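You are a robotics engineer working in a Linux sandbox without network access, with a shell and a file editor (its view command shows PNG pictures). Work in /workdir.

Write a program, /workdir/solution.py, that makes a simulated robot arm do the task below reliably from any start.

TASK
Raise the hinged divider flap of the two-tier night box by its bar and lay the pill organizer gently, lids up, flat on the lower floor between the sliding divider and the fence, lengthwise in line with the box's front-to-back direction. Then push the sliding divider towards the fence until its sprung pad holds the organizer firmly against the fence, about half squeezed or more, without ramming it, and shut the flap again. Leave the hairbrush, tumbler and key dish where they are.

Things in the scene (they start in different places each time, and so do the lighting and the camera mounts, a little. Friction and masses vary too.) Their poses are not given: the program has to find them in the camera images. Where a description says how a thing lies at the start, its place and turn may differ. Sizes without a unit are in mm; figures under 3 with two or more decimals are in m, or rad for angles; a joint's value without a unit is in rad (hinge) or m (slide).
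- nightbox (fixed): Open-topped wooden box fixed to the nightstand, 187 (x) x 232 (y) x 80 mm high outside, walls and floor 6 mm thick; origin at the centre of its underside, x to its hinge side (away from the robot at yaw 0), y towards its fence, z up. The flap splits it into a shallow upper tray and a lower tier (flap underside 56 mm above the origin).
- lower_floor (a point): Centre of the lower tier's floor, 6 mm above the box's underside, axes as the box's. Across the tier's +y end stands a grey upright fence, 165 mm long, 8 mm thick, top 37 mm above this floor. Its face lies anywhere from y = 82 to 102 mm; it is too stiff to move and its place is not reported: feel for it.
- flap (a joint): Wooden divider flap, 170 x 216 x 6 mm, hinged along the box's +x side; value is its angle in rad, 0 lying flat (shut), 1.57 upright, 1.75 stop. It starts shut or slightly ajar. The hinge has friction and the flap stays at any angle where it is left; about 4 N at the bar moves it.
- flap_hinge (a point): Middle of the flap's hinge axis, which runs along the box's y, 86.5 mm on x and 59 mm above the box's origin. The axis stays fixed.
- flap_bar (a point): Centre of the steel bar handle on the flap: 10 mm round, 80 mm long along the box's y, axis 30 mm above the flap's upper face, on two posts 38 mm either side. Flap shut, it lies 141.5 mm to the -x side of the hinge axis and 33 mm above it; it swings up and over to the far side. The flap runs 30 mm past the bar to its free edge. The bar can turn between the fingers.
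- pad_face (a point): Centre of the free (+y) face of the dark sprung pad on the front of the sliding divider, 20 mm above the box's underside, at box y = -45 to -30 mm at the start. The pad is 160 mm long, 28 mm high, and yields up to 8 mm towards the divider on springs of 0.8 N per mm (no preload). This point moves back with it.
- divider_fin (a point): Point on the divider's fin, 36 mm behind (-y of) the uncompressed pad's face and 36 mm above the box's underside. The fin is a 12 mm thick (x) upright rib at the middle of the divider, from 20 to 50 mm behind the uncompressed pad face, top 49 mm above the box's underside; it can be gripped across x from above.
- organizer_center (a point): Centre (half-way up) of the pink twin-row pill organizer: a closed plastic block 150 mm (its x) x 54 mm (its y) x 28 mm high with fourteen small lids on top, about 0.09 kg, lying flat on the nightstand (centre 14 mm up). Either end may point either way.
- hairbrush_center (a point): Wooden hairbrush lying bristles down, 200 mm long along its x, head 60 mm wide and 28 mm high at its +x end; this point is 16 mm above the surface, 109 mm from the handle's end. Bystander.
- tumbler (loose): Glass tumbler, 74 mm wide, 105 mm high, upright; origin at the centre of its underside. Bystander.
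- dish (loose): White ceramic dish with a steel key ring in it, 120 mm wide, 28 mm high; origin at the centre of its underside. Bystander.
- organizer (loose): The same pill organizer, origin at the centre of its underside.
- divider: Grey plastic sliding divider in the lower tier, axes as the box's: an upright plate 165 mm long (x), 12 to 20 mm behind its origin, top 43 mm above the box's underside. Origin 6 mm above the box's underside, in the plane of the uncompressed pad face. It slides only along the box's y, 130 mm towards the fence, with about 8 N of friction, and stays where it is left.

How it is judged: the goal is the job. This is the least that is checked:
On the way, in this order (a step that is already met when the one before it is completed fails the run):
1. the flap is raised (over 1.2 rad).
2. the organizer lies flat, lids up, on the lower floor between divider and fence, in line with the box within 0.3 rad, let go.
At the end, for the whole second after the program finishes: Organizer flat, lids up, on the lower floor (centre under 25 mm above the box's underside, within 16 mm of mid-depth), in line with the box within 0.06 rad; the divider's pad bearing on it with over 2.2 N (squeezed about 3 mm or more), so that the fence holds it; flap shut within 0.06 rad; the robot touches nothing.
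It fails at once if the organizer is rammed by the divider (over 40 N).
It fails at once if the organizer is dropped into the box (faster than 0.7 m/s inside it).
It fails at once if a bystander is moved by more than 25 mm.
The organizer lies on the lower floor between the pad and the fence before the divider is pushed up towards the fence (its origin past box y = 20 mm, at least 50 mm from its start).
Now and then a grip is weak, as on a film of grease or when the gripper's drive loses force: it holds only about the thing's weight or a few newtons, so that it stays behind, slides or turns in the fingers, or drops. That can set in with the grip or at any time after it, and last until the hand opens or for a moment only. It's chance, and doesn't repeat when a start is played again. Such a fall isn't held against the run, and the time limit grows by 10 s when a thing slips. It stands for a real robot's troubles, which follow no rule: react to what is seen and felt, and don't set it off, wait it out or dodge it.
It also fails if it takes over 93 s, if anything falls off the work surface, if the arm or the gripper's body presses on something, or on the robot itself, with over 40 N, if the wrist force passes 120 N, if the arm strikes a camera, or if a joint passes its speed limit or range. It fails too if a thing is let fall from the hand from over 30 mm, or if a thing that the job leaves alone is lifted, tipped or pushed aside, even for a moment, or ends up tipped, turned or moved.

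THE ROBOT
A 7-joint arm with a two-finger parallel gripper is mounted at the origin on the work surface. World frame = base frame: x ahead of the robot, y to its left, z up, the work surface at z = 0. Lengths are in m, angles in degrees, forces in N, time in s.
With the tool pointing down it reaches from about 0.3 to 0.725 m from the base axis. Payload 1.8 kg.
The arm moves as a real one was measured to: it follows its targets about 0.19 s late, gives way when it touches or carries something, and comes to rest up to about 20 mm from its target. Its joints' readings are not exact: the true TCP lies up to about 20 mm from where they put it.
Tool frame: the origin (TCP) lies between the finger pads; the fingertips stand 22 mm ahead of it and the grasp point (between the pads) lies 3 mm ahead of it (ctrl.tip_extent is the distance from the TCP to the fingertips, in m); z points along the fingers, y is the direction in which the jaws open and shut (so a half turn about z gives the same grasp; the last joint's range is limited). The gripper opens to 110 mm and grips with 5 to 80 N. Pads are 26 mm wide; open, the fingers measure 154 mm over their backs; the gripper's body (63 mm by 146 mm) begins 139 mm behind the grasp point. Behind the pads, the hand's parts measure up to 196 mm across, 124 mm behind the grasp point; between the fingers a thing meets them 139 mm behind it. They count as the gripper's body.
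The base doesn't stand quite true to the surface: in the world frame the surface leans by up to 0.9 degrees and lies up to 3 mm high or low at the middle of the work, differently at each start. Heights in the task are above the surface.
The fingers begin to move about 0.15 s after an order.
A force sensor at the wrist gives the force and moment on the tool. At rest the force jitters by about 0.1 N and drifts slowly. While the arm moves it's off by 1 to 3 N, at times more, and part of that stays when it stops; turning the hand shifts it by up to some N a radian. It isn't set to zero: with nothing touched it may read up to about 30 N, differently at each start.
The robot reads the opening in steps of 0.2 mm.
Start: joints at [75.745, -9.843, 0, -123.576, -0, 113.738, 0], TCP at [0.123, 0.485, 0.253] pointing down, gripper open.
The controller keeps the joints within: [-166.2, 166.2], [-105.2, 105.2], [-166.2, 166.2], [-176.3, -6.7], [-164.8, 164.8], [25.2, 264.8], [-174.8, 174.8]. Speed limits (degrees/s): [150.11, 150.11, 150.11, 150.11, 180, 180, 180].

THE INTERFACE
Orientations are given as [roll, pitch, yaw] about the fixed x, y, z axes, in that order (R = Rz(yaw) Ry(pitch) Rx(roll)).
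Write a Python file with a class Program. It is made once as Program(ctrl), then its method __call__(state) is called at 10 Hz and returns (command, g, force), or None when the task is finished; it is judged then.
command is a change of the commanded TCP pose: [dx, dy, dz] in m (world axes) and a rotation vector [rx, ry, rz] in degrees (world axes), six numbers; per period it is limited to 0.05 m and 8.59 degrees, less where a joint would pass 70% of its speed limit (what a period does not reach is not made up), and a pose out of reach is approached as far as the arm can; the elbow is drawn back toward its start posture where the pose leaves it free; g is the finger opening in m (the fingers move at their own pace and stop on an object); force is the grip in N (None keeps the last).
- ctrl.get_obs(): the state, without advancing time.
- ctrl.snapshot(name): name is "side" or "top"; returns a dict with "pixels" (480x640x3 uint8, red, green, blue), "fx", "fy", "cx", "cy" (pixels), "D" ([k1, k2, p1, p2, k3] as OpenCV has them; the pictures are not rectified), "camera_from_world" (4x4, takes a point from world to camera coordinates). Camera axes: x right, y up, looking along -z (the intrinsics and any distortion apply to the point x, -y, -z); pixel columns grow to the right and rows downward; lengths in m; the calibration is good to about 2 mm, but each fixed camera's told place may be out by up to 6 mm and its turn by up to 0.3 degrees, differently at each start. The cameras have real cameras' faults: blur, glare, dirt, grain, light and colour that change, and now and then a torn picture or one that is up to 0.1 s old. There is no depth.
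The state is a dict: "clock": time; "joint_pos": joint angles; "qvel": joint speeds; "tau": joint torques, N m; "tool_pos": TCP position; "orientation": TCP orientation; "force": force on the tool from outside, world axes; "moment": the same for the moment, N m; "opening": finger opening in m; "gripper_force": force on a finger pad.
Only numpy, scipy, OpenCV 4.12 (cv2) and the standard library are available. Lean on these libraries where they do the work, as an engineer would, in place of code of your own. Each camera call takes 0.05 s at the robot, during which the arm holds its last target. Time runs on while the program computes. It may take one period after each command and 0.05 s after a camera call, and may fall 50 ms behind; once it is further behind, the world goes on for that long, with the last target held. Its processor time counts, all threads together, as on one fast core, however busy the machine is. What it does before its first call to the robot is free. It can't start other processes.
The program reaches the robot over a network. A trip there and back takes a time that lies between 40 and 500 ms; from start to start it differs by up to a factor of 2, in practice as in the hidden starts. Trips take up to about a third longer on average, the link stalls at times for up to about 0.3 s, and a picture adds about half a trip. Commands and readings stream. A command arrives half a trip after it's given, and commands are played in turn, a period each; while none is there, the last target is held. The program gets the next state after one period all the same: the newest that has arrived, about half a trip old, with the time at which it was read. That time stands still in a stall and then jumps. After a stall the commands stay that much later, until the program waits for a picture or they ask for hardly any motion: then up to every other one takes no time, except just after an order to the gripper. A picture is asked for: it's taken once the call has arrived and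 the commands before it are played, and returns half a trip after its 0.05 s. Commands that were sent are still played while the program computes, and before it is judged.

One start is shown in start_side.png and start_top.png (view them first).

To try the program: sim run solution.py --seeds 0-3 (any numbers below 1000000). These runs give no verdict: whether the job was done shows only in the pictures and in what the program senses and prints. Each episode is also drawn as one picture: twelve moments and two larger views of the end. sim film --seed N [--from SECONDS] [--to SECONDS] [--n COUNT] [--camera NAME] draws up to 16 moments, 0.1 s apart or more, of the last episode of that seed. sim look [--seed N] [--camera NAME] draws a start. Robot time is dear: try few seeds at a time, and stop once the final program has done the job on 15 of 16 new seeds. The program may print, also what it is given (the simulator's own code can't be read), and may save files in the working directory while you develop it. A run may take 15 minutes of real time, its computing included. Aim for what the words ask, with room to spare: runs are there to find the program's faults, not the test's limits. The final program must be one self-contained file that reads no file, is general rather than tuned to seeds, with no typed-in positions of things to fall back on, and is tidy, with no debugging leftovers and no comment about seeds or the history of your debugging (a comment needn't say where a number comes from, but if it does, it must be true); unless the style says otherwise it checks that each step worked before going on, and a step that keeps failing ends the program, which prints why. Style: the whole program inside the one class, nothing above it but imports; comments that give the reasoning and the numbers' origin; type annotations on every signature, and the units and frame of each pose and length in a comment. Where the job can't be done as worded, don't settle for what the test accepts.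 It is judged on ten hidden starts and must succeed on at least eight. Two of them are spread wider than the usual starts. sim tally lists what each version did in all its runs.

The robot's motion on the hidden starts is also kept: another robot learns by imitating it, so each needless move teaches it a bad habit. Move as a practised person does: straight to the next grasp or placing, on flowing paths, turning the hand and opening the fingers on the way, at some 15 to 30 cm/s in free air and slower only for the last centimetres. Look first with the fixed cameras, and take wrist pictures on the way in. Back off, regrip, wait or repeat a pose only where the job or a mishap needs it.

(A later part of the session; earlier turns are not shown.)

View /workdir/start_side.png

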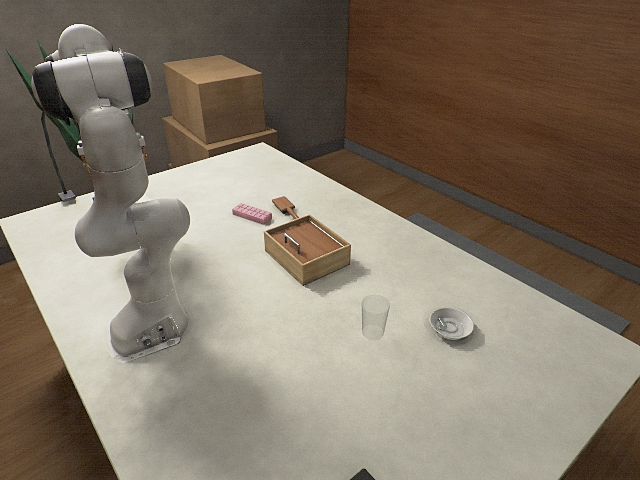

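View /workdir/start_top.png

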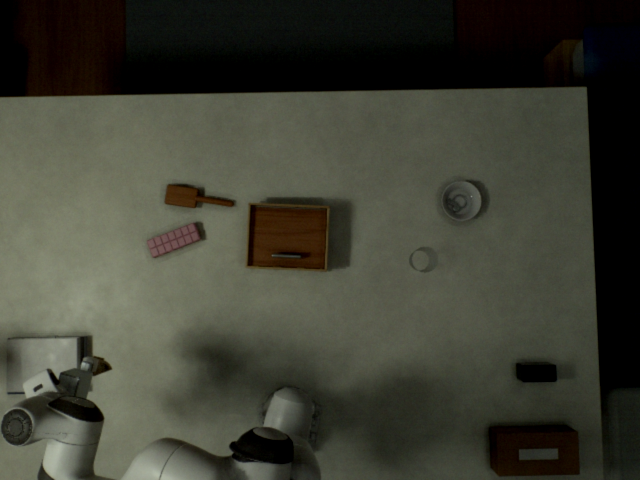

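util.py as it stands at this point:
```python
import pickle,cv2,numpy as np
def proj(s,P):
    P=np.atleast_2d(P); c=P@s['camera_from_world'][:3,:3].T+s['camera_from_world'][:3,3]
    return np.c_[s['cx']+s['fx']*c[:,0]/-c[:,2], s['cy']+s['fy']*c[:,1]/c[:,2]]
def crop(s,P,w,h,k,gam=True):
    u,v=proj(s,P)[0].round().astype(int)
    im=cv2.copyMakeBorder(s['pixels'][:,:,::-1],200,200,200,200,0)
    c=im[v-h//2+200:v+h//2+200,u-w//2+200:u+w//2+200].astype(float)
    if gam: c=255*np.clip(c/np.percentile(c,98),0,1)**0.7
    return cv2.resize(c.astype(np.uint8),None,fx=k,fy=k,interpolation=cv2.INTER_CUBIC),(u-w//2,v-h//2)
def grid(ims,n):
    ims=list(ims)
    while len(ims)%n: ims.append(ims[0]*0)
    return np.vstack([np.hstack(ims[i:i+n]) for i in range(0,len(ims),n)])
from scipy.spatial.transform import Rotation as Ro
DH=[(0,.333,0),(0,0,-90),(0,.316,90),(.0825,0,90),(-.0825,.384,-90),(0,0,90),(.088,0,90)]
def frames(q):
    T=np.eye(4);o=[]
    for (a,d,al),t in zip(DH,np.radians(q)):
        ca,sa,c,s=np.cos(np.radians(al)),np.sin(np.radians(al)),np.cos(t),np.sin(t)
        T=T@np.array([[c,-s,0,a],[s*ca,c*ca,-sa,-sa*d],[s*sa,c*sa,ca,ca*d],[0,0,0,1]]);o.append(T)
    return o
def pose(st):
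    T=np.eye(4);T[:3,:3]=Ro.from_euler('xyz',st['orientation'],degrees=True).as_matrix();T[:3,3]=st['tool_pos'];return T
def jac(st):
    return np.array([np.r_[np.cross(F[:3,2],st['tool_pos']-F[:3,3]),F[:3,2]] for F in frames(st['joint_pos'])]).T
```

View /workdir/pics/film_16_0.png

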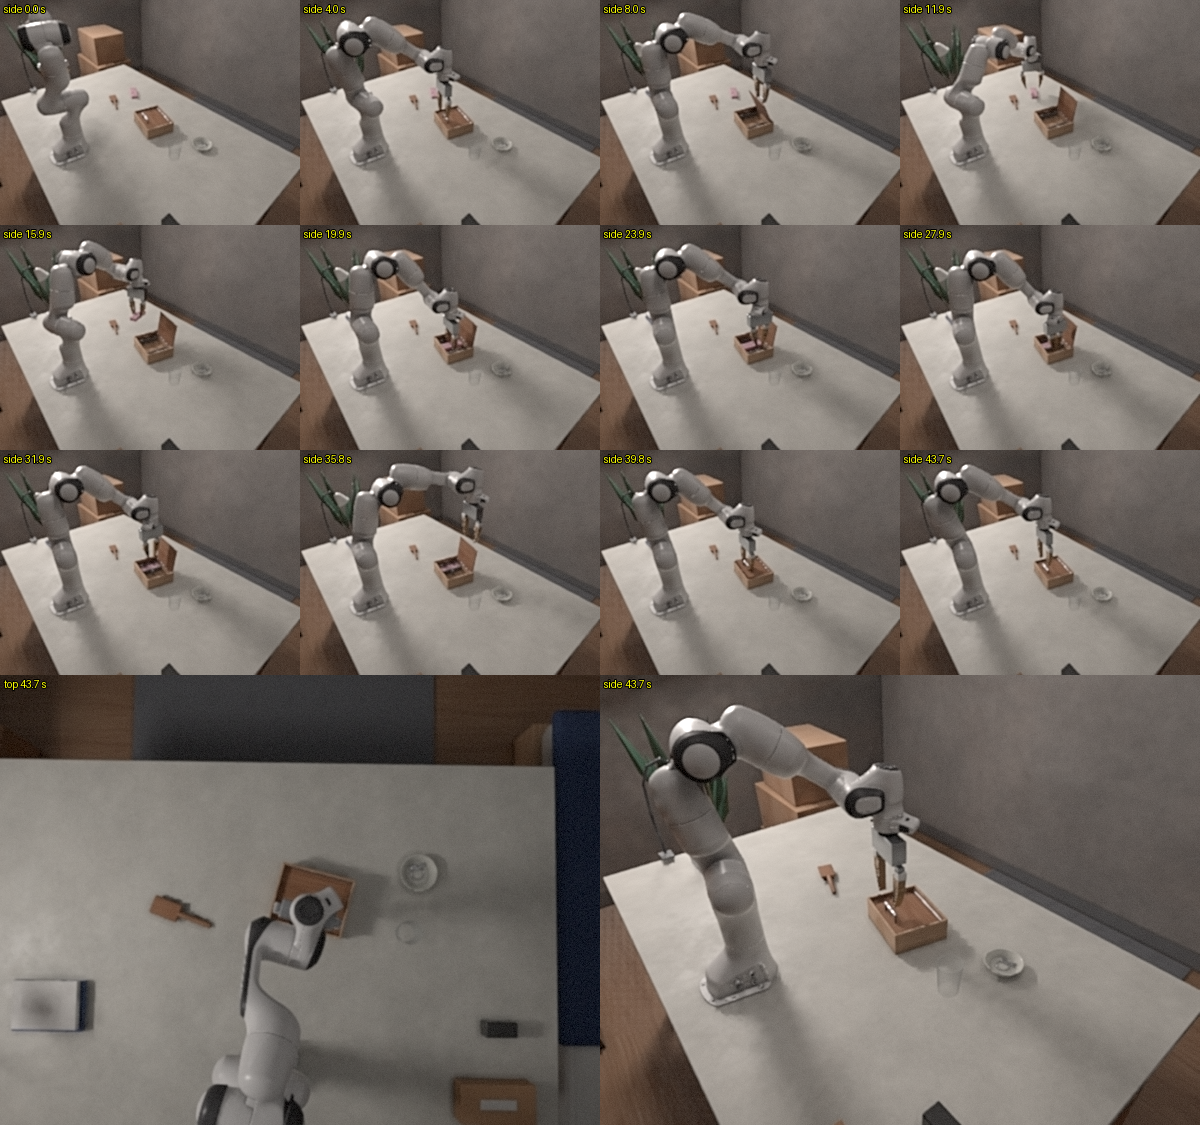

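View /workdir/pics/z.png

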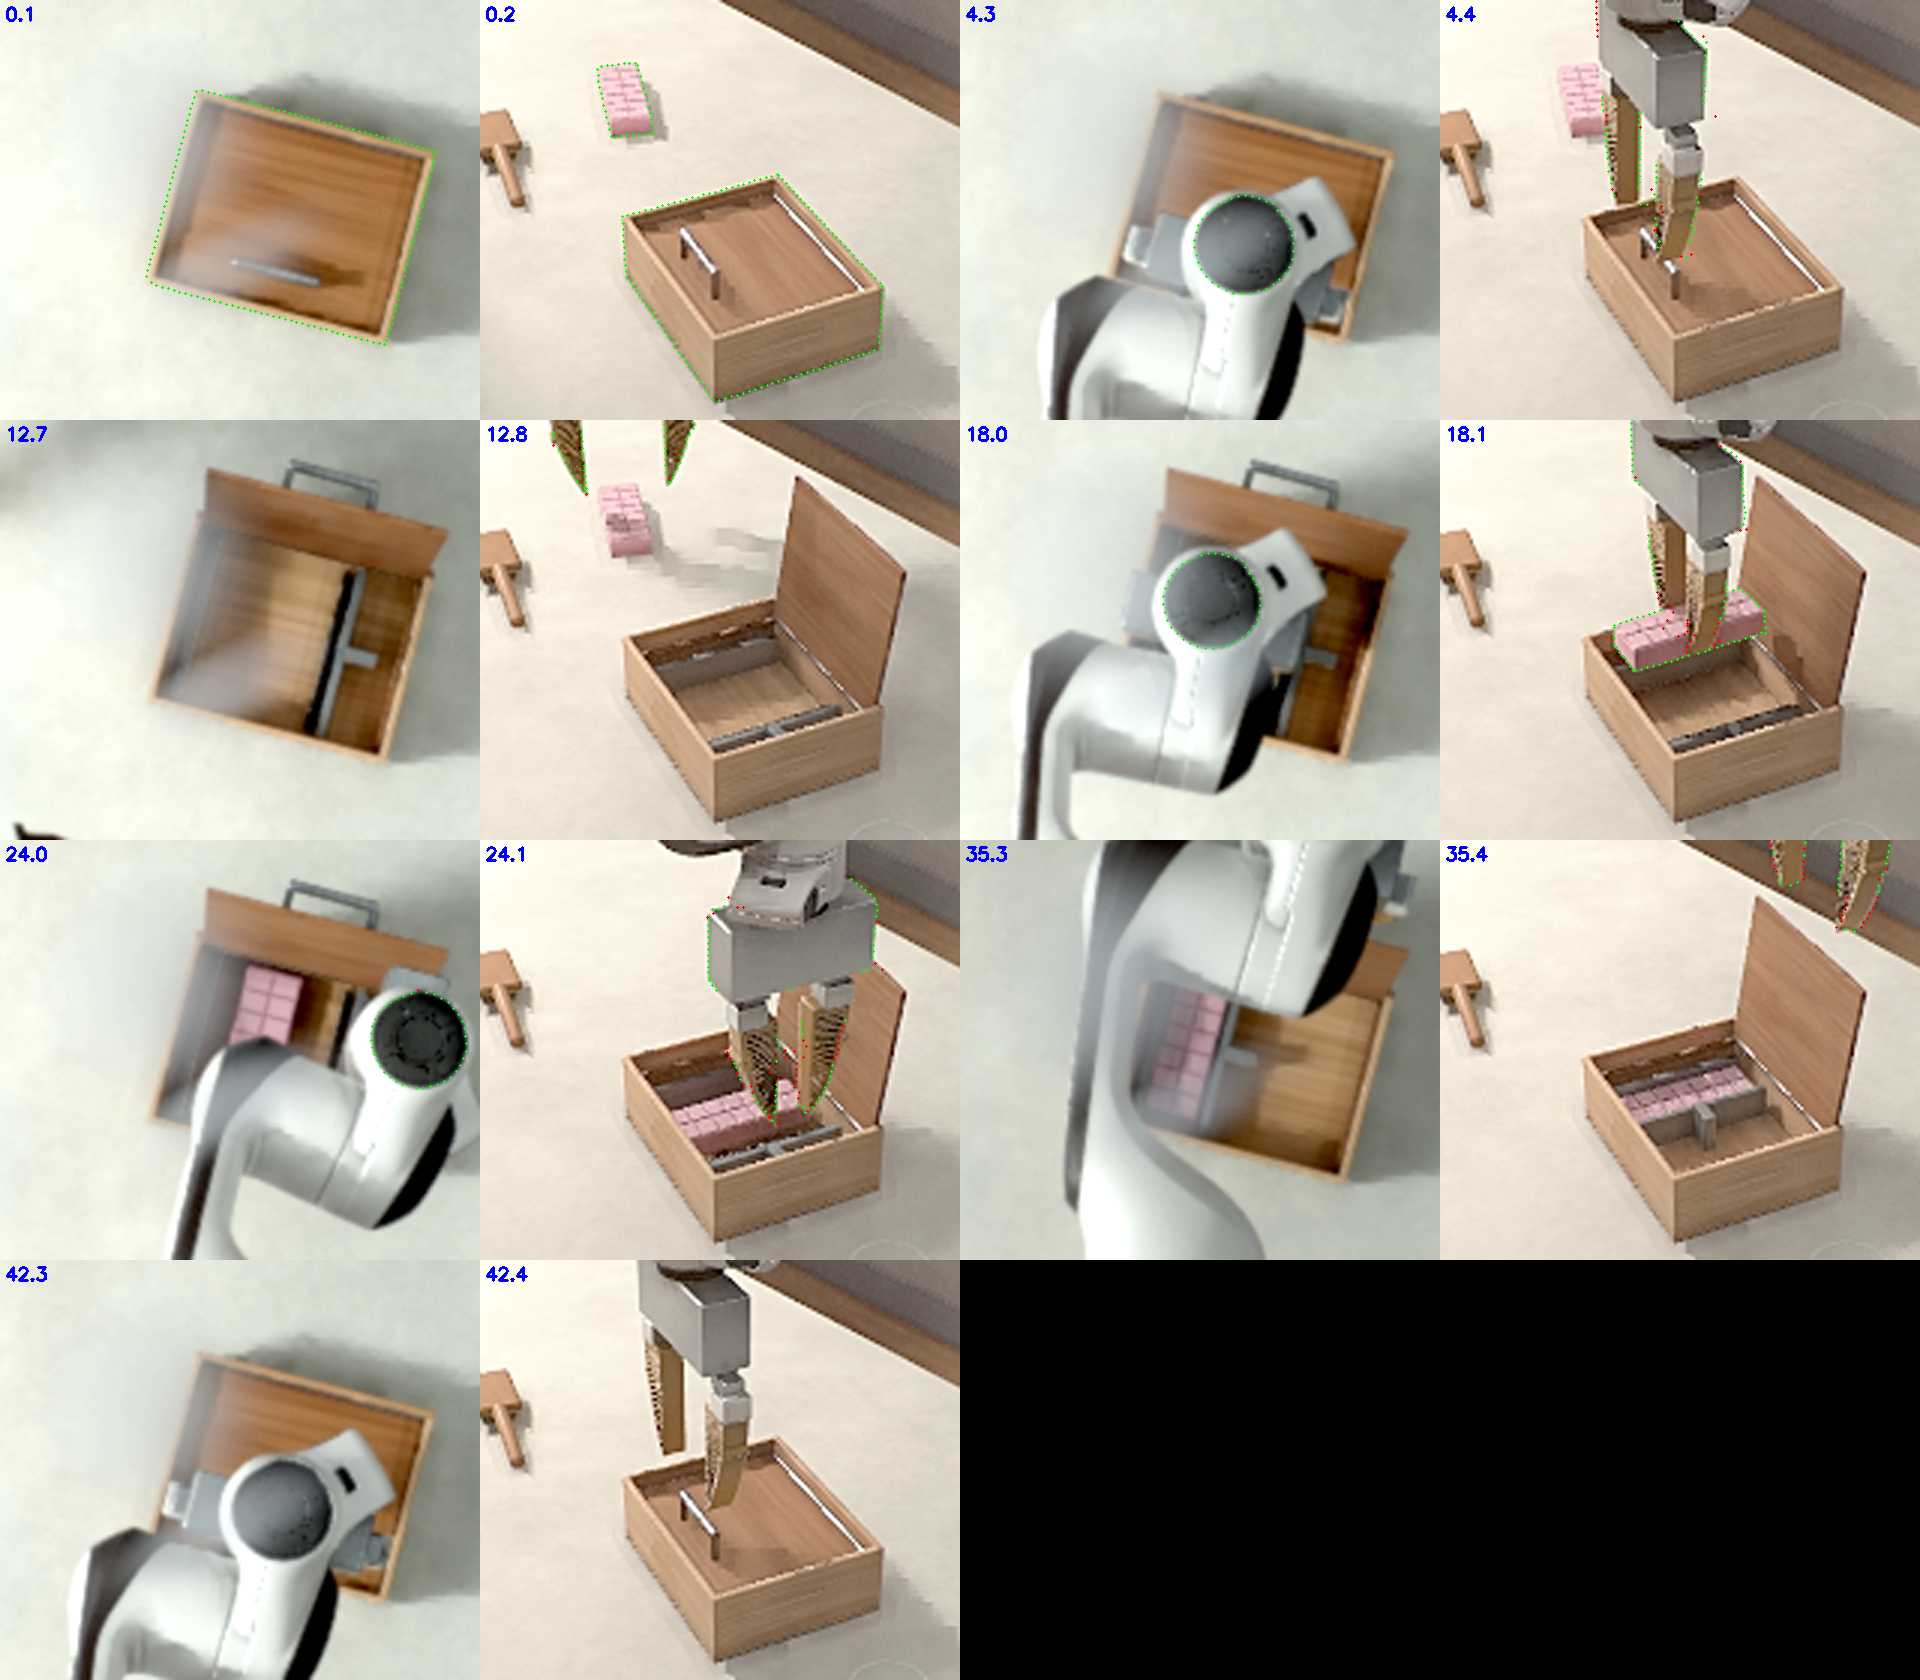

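```bash
cd /workdir; cat > a3.py <<'E'
from util import *
from scipy.optimize import least_squares
import sys
np.set_printoptions(precision=3,suppress=True,linewidth=200)
R=lambda e:Ro.from_euler('xyz',e,degrees=True)
runs=[]
for f in ('9529624','10406974'):
    log=pickle.load(open(f'data/e1_{f}.pkl','rb'))[0]; runs.append([(st,q[:3],R([180,0,q[3]]),True) for st,q in log])
log=pickle.load(open('data/run0.pkl','rb'))['log'];p=log[0]['st']['tool_pos'].copy();r=R([180,0,75.745]);L=[]
for l in log[:-1]:
    p=p+l['cmd'][0][:3]; r=Ro.from_rotvec(l['cmd'][0][3:],degrees=True)*r;t=l['st']['clock']
    L.append((l['st'],p,r,t<6 or 9.2<t<19.2 or 20.2<t<26))
runs.append(L)
A=[];b=[];W=np.array([1,1,1,.3,.3,.3])
for L in runs:
    for i in range(4,len(L)-1):
        st=L[i][0]
        if not L[i][3] or abs(L[i+1][0]['clock']-L[i-4][0]['clock']-.5)>.02: continue
        J=jac(st);v=np.radians(st['qvel']);a=np.radians(L[i+1][0]['qvel']-L[i-1][0]['qvel'])*5
        if np.linalg.norm(J[:3]@v)<.015: continue
        e=np.r_[L[i-2][1]-st['tool_pos'],(L[i-2][2]*R(st['orientation']).inv()).as_rotvec()]
        A.append(W[:,None]*np.c_[J*np.tanh(v/.01),J*v,J*a]);b.append(W*e)
A=np.vstack(A);b=np.hstack(b)
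x=least_squares(lambda x:A@x-b,np.zeros(21),loss='soft_l1',f_scale=.002).x
print(np.degrees(x[:7]),x[7:14],x[14:],(A@x-b).reshape(-1,6).std(0)*1e3,sep='\n')
for l in log[::12]: print(l['st']['clock'],l['st']['joint_pos'].round(1))
E
python3 a3.py
```

```text
[ 0.101  0.196 -0.039  0.045  1.177  0.747  1.268]
[0.124 0.199 0.134 0.2   0.059 0.197 0.135]
[0.007 0.016 0.008 0.012 0.003 0.01  0.002]
[4.166 2.443 3.533 2.576 2.467 3.272]
0.0 [  75.7   -9.6    0.  -123.6   -0.   113.8    0. ]
1.4917 [  63.4  -30.3   -6.7 -145.8   -3.8  115.     8.7]
2.6917 [  27.8  -37.6  -20.7 -157.3  -14.1  122.5   10.3]
3.8917 [  10.   -12.1  -24.7 -140.    -6.8  127.9    6.2]
5.325 [   2.7   -8.1  -17.3 -144.3   -3.3  138.2   -1.2]
6.525 [  -3.3   -6.9  -11.8 -143.9   -2.1  139.5   -1.5]
7.725 [  -6.8   -2.8   -8.2 -122.6   -0.6  121.8   -2. ]
8.925 [-10.2  16.6  -5.5 -95.5   1.9 114.1  -3.4]
10.125 [ -7.2  13.6   1.9 -89.    0.  105.  -10.9]
11.325 [  9.3  22.4  10.5 -96.3  -5.5 120.6 -27.3]
12.525 [ 18.8  37.9   8.6 -81.6  -7.2 122.1 -35.1]
13.95 [ 21.6  41.5   4.4 -83.6  -4.2 125.6 -35.1]
15.15 [ 22.6  32.2   1.9 -82.2  -1.8 118.1 -33.3]
16.35 [  16.6    2.6   -9.4 -125.    -0.   128.8    6.9]
17.55 [   3.6   -3.   -14.7 -134.7   -1.2  133.9    1.7]
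18.9917 [  -1.5    7.8   -9.6 -133.3    1.6  141.7   -0.1]
20.1833 [  -4.6   10.    -6.6 -134.8    2.4  147.5   -0.9]
21.3917 [  -6.4   -0.9   -5.  -131.3   -0.4  132.1    1. ]
22.5917 [ -12.8    0.1   -5.8 -131.5   -0.8  132.1   45.1]
23.7917 [ -17.     1.6   -7.1 -129.2   -0.5  132.1   79.2]
25.2167 [ -18.9    8.3   -4.6 -133.1    0.5  142.9   78.3]
26.4167 [ -20.4    9.4   -3.4 -133.2    0.6  144.3   77.9]
27.6167 [ -19.1    8.8   -0.9 -133.9   -0.6  144.3   82.2]
28.8167 [ -15.8    8.2    0.5 -134.9   -1.1  145.1   87.7]
30.0167 [ -14.9    8.1    0.5 -134.9   -2.5  145.1   90. ]
31.2167 [ -13.8    6.6    0.1 -134.3    0.4  142.4   88.7]
32.4167 [ -12.2   -1.4    1.2 -130.5    2.1  131.3   88.4]
33.6167 [ -11.4  -10.    -2.5 -125.    -1.4  118.3   21.3]
34.8167 [-10.7  14.4  -4.7 -88.8   1.6 103.3  -4.3]
36.4833 [-10.8  16.5  -4.2 -95.7  -0.  113.3  -2. ]
37.6833 [-12.2  16.6  -2.8 -97.7  -0.  116.1  -2. ]
38.8833 [ -12.9   -1.3   -2.3 -122.4   -0.   124.6   -2.4]
40.0833 [ -13.2   -4.7   -1.9 -140.8   -0.   137.7   -3.3]
41.2833 [ -13.4   -7.1   -1.4 -140.7   -0.   134.9   -3.3]
```

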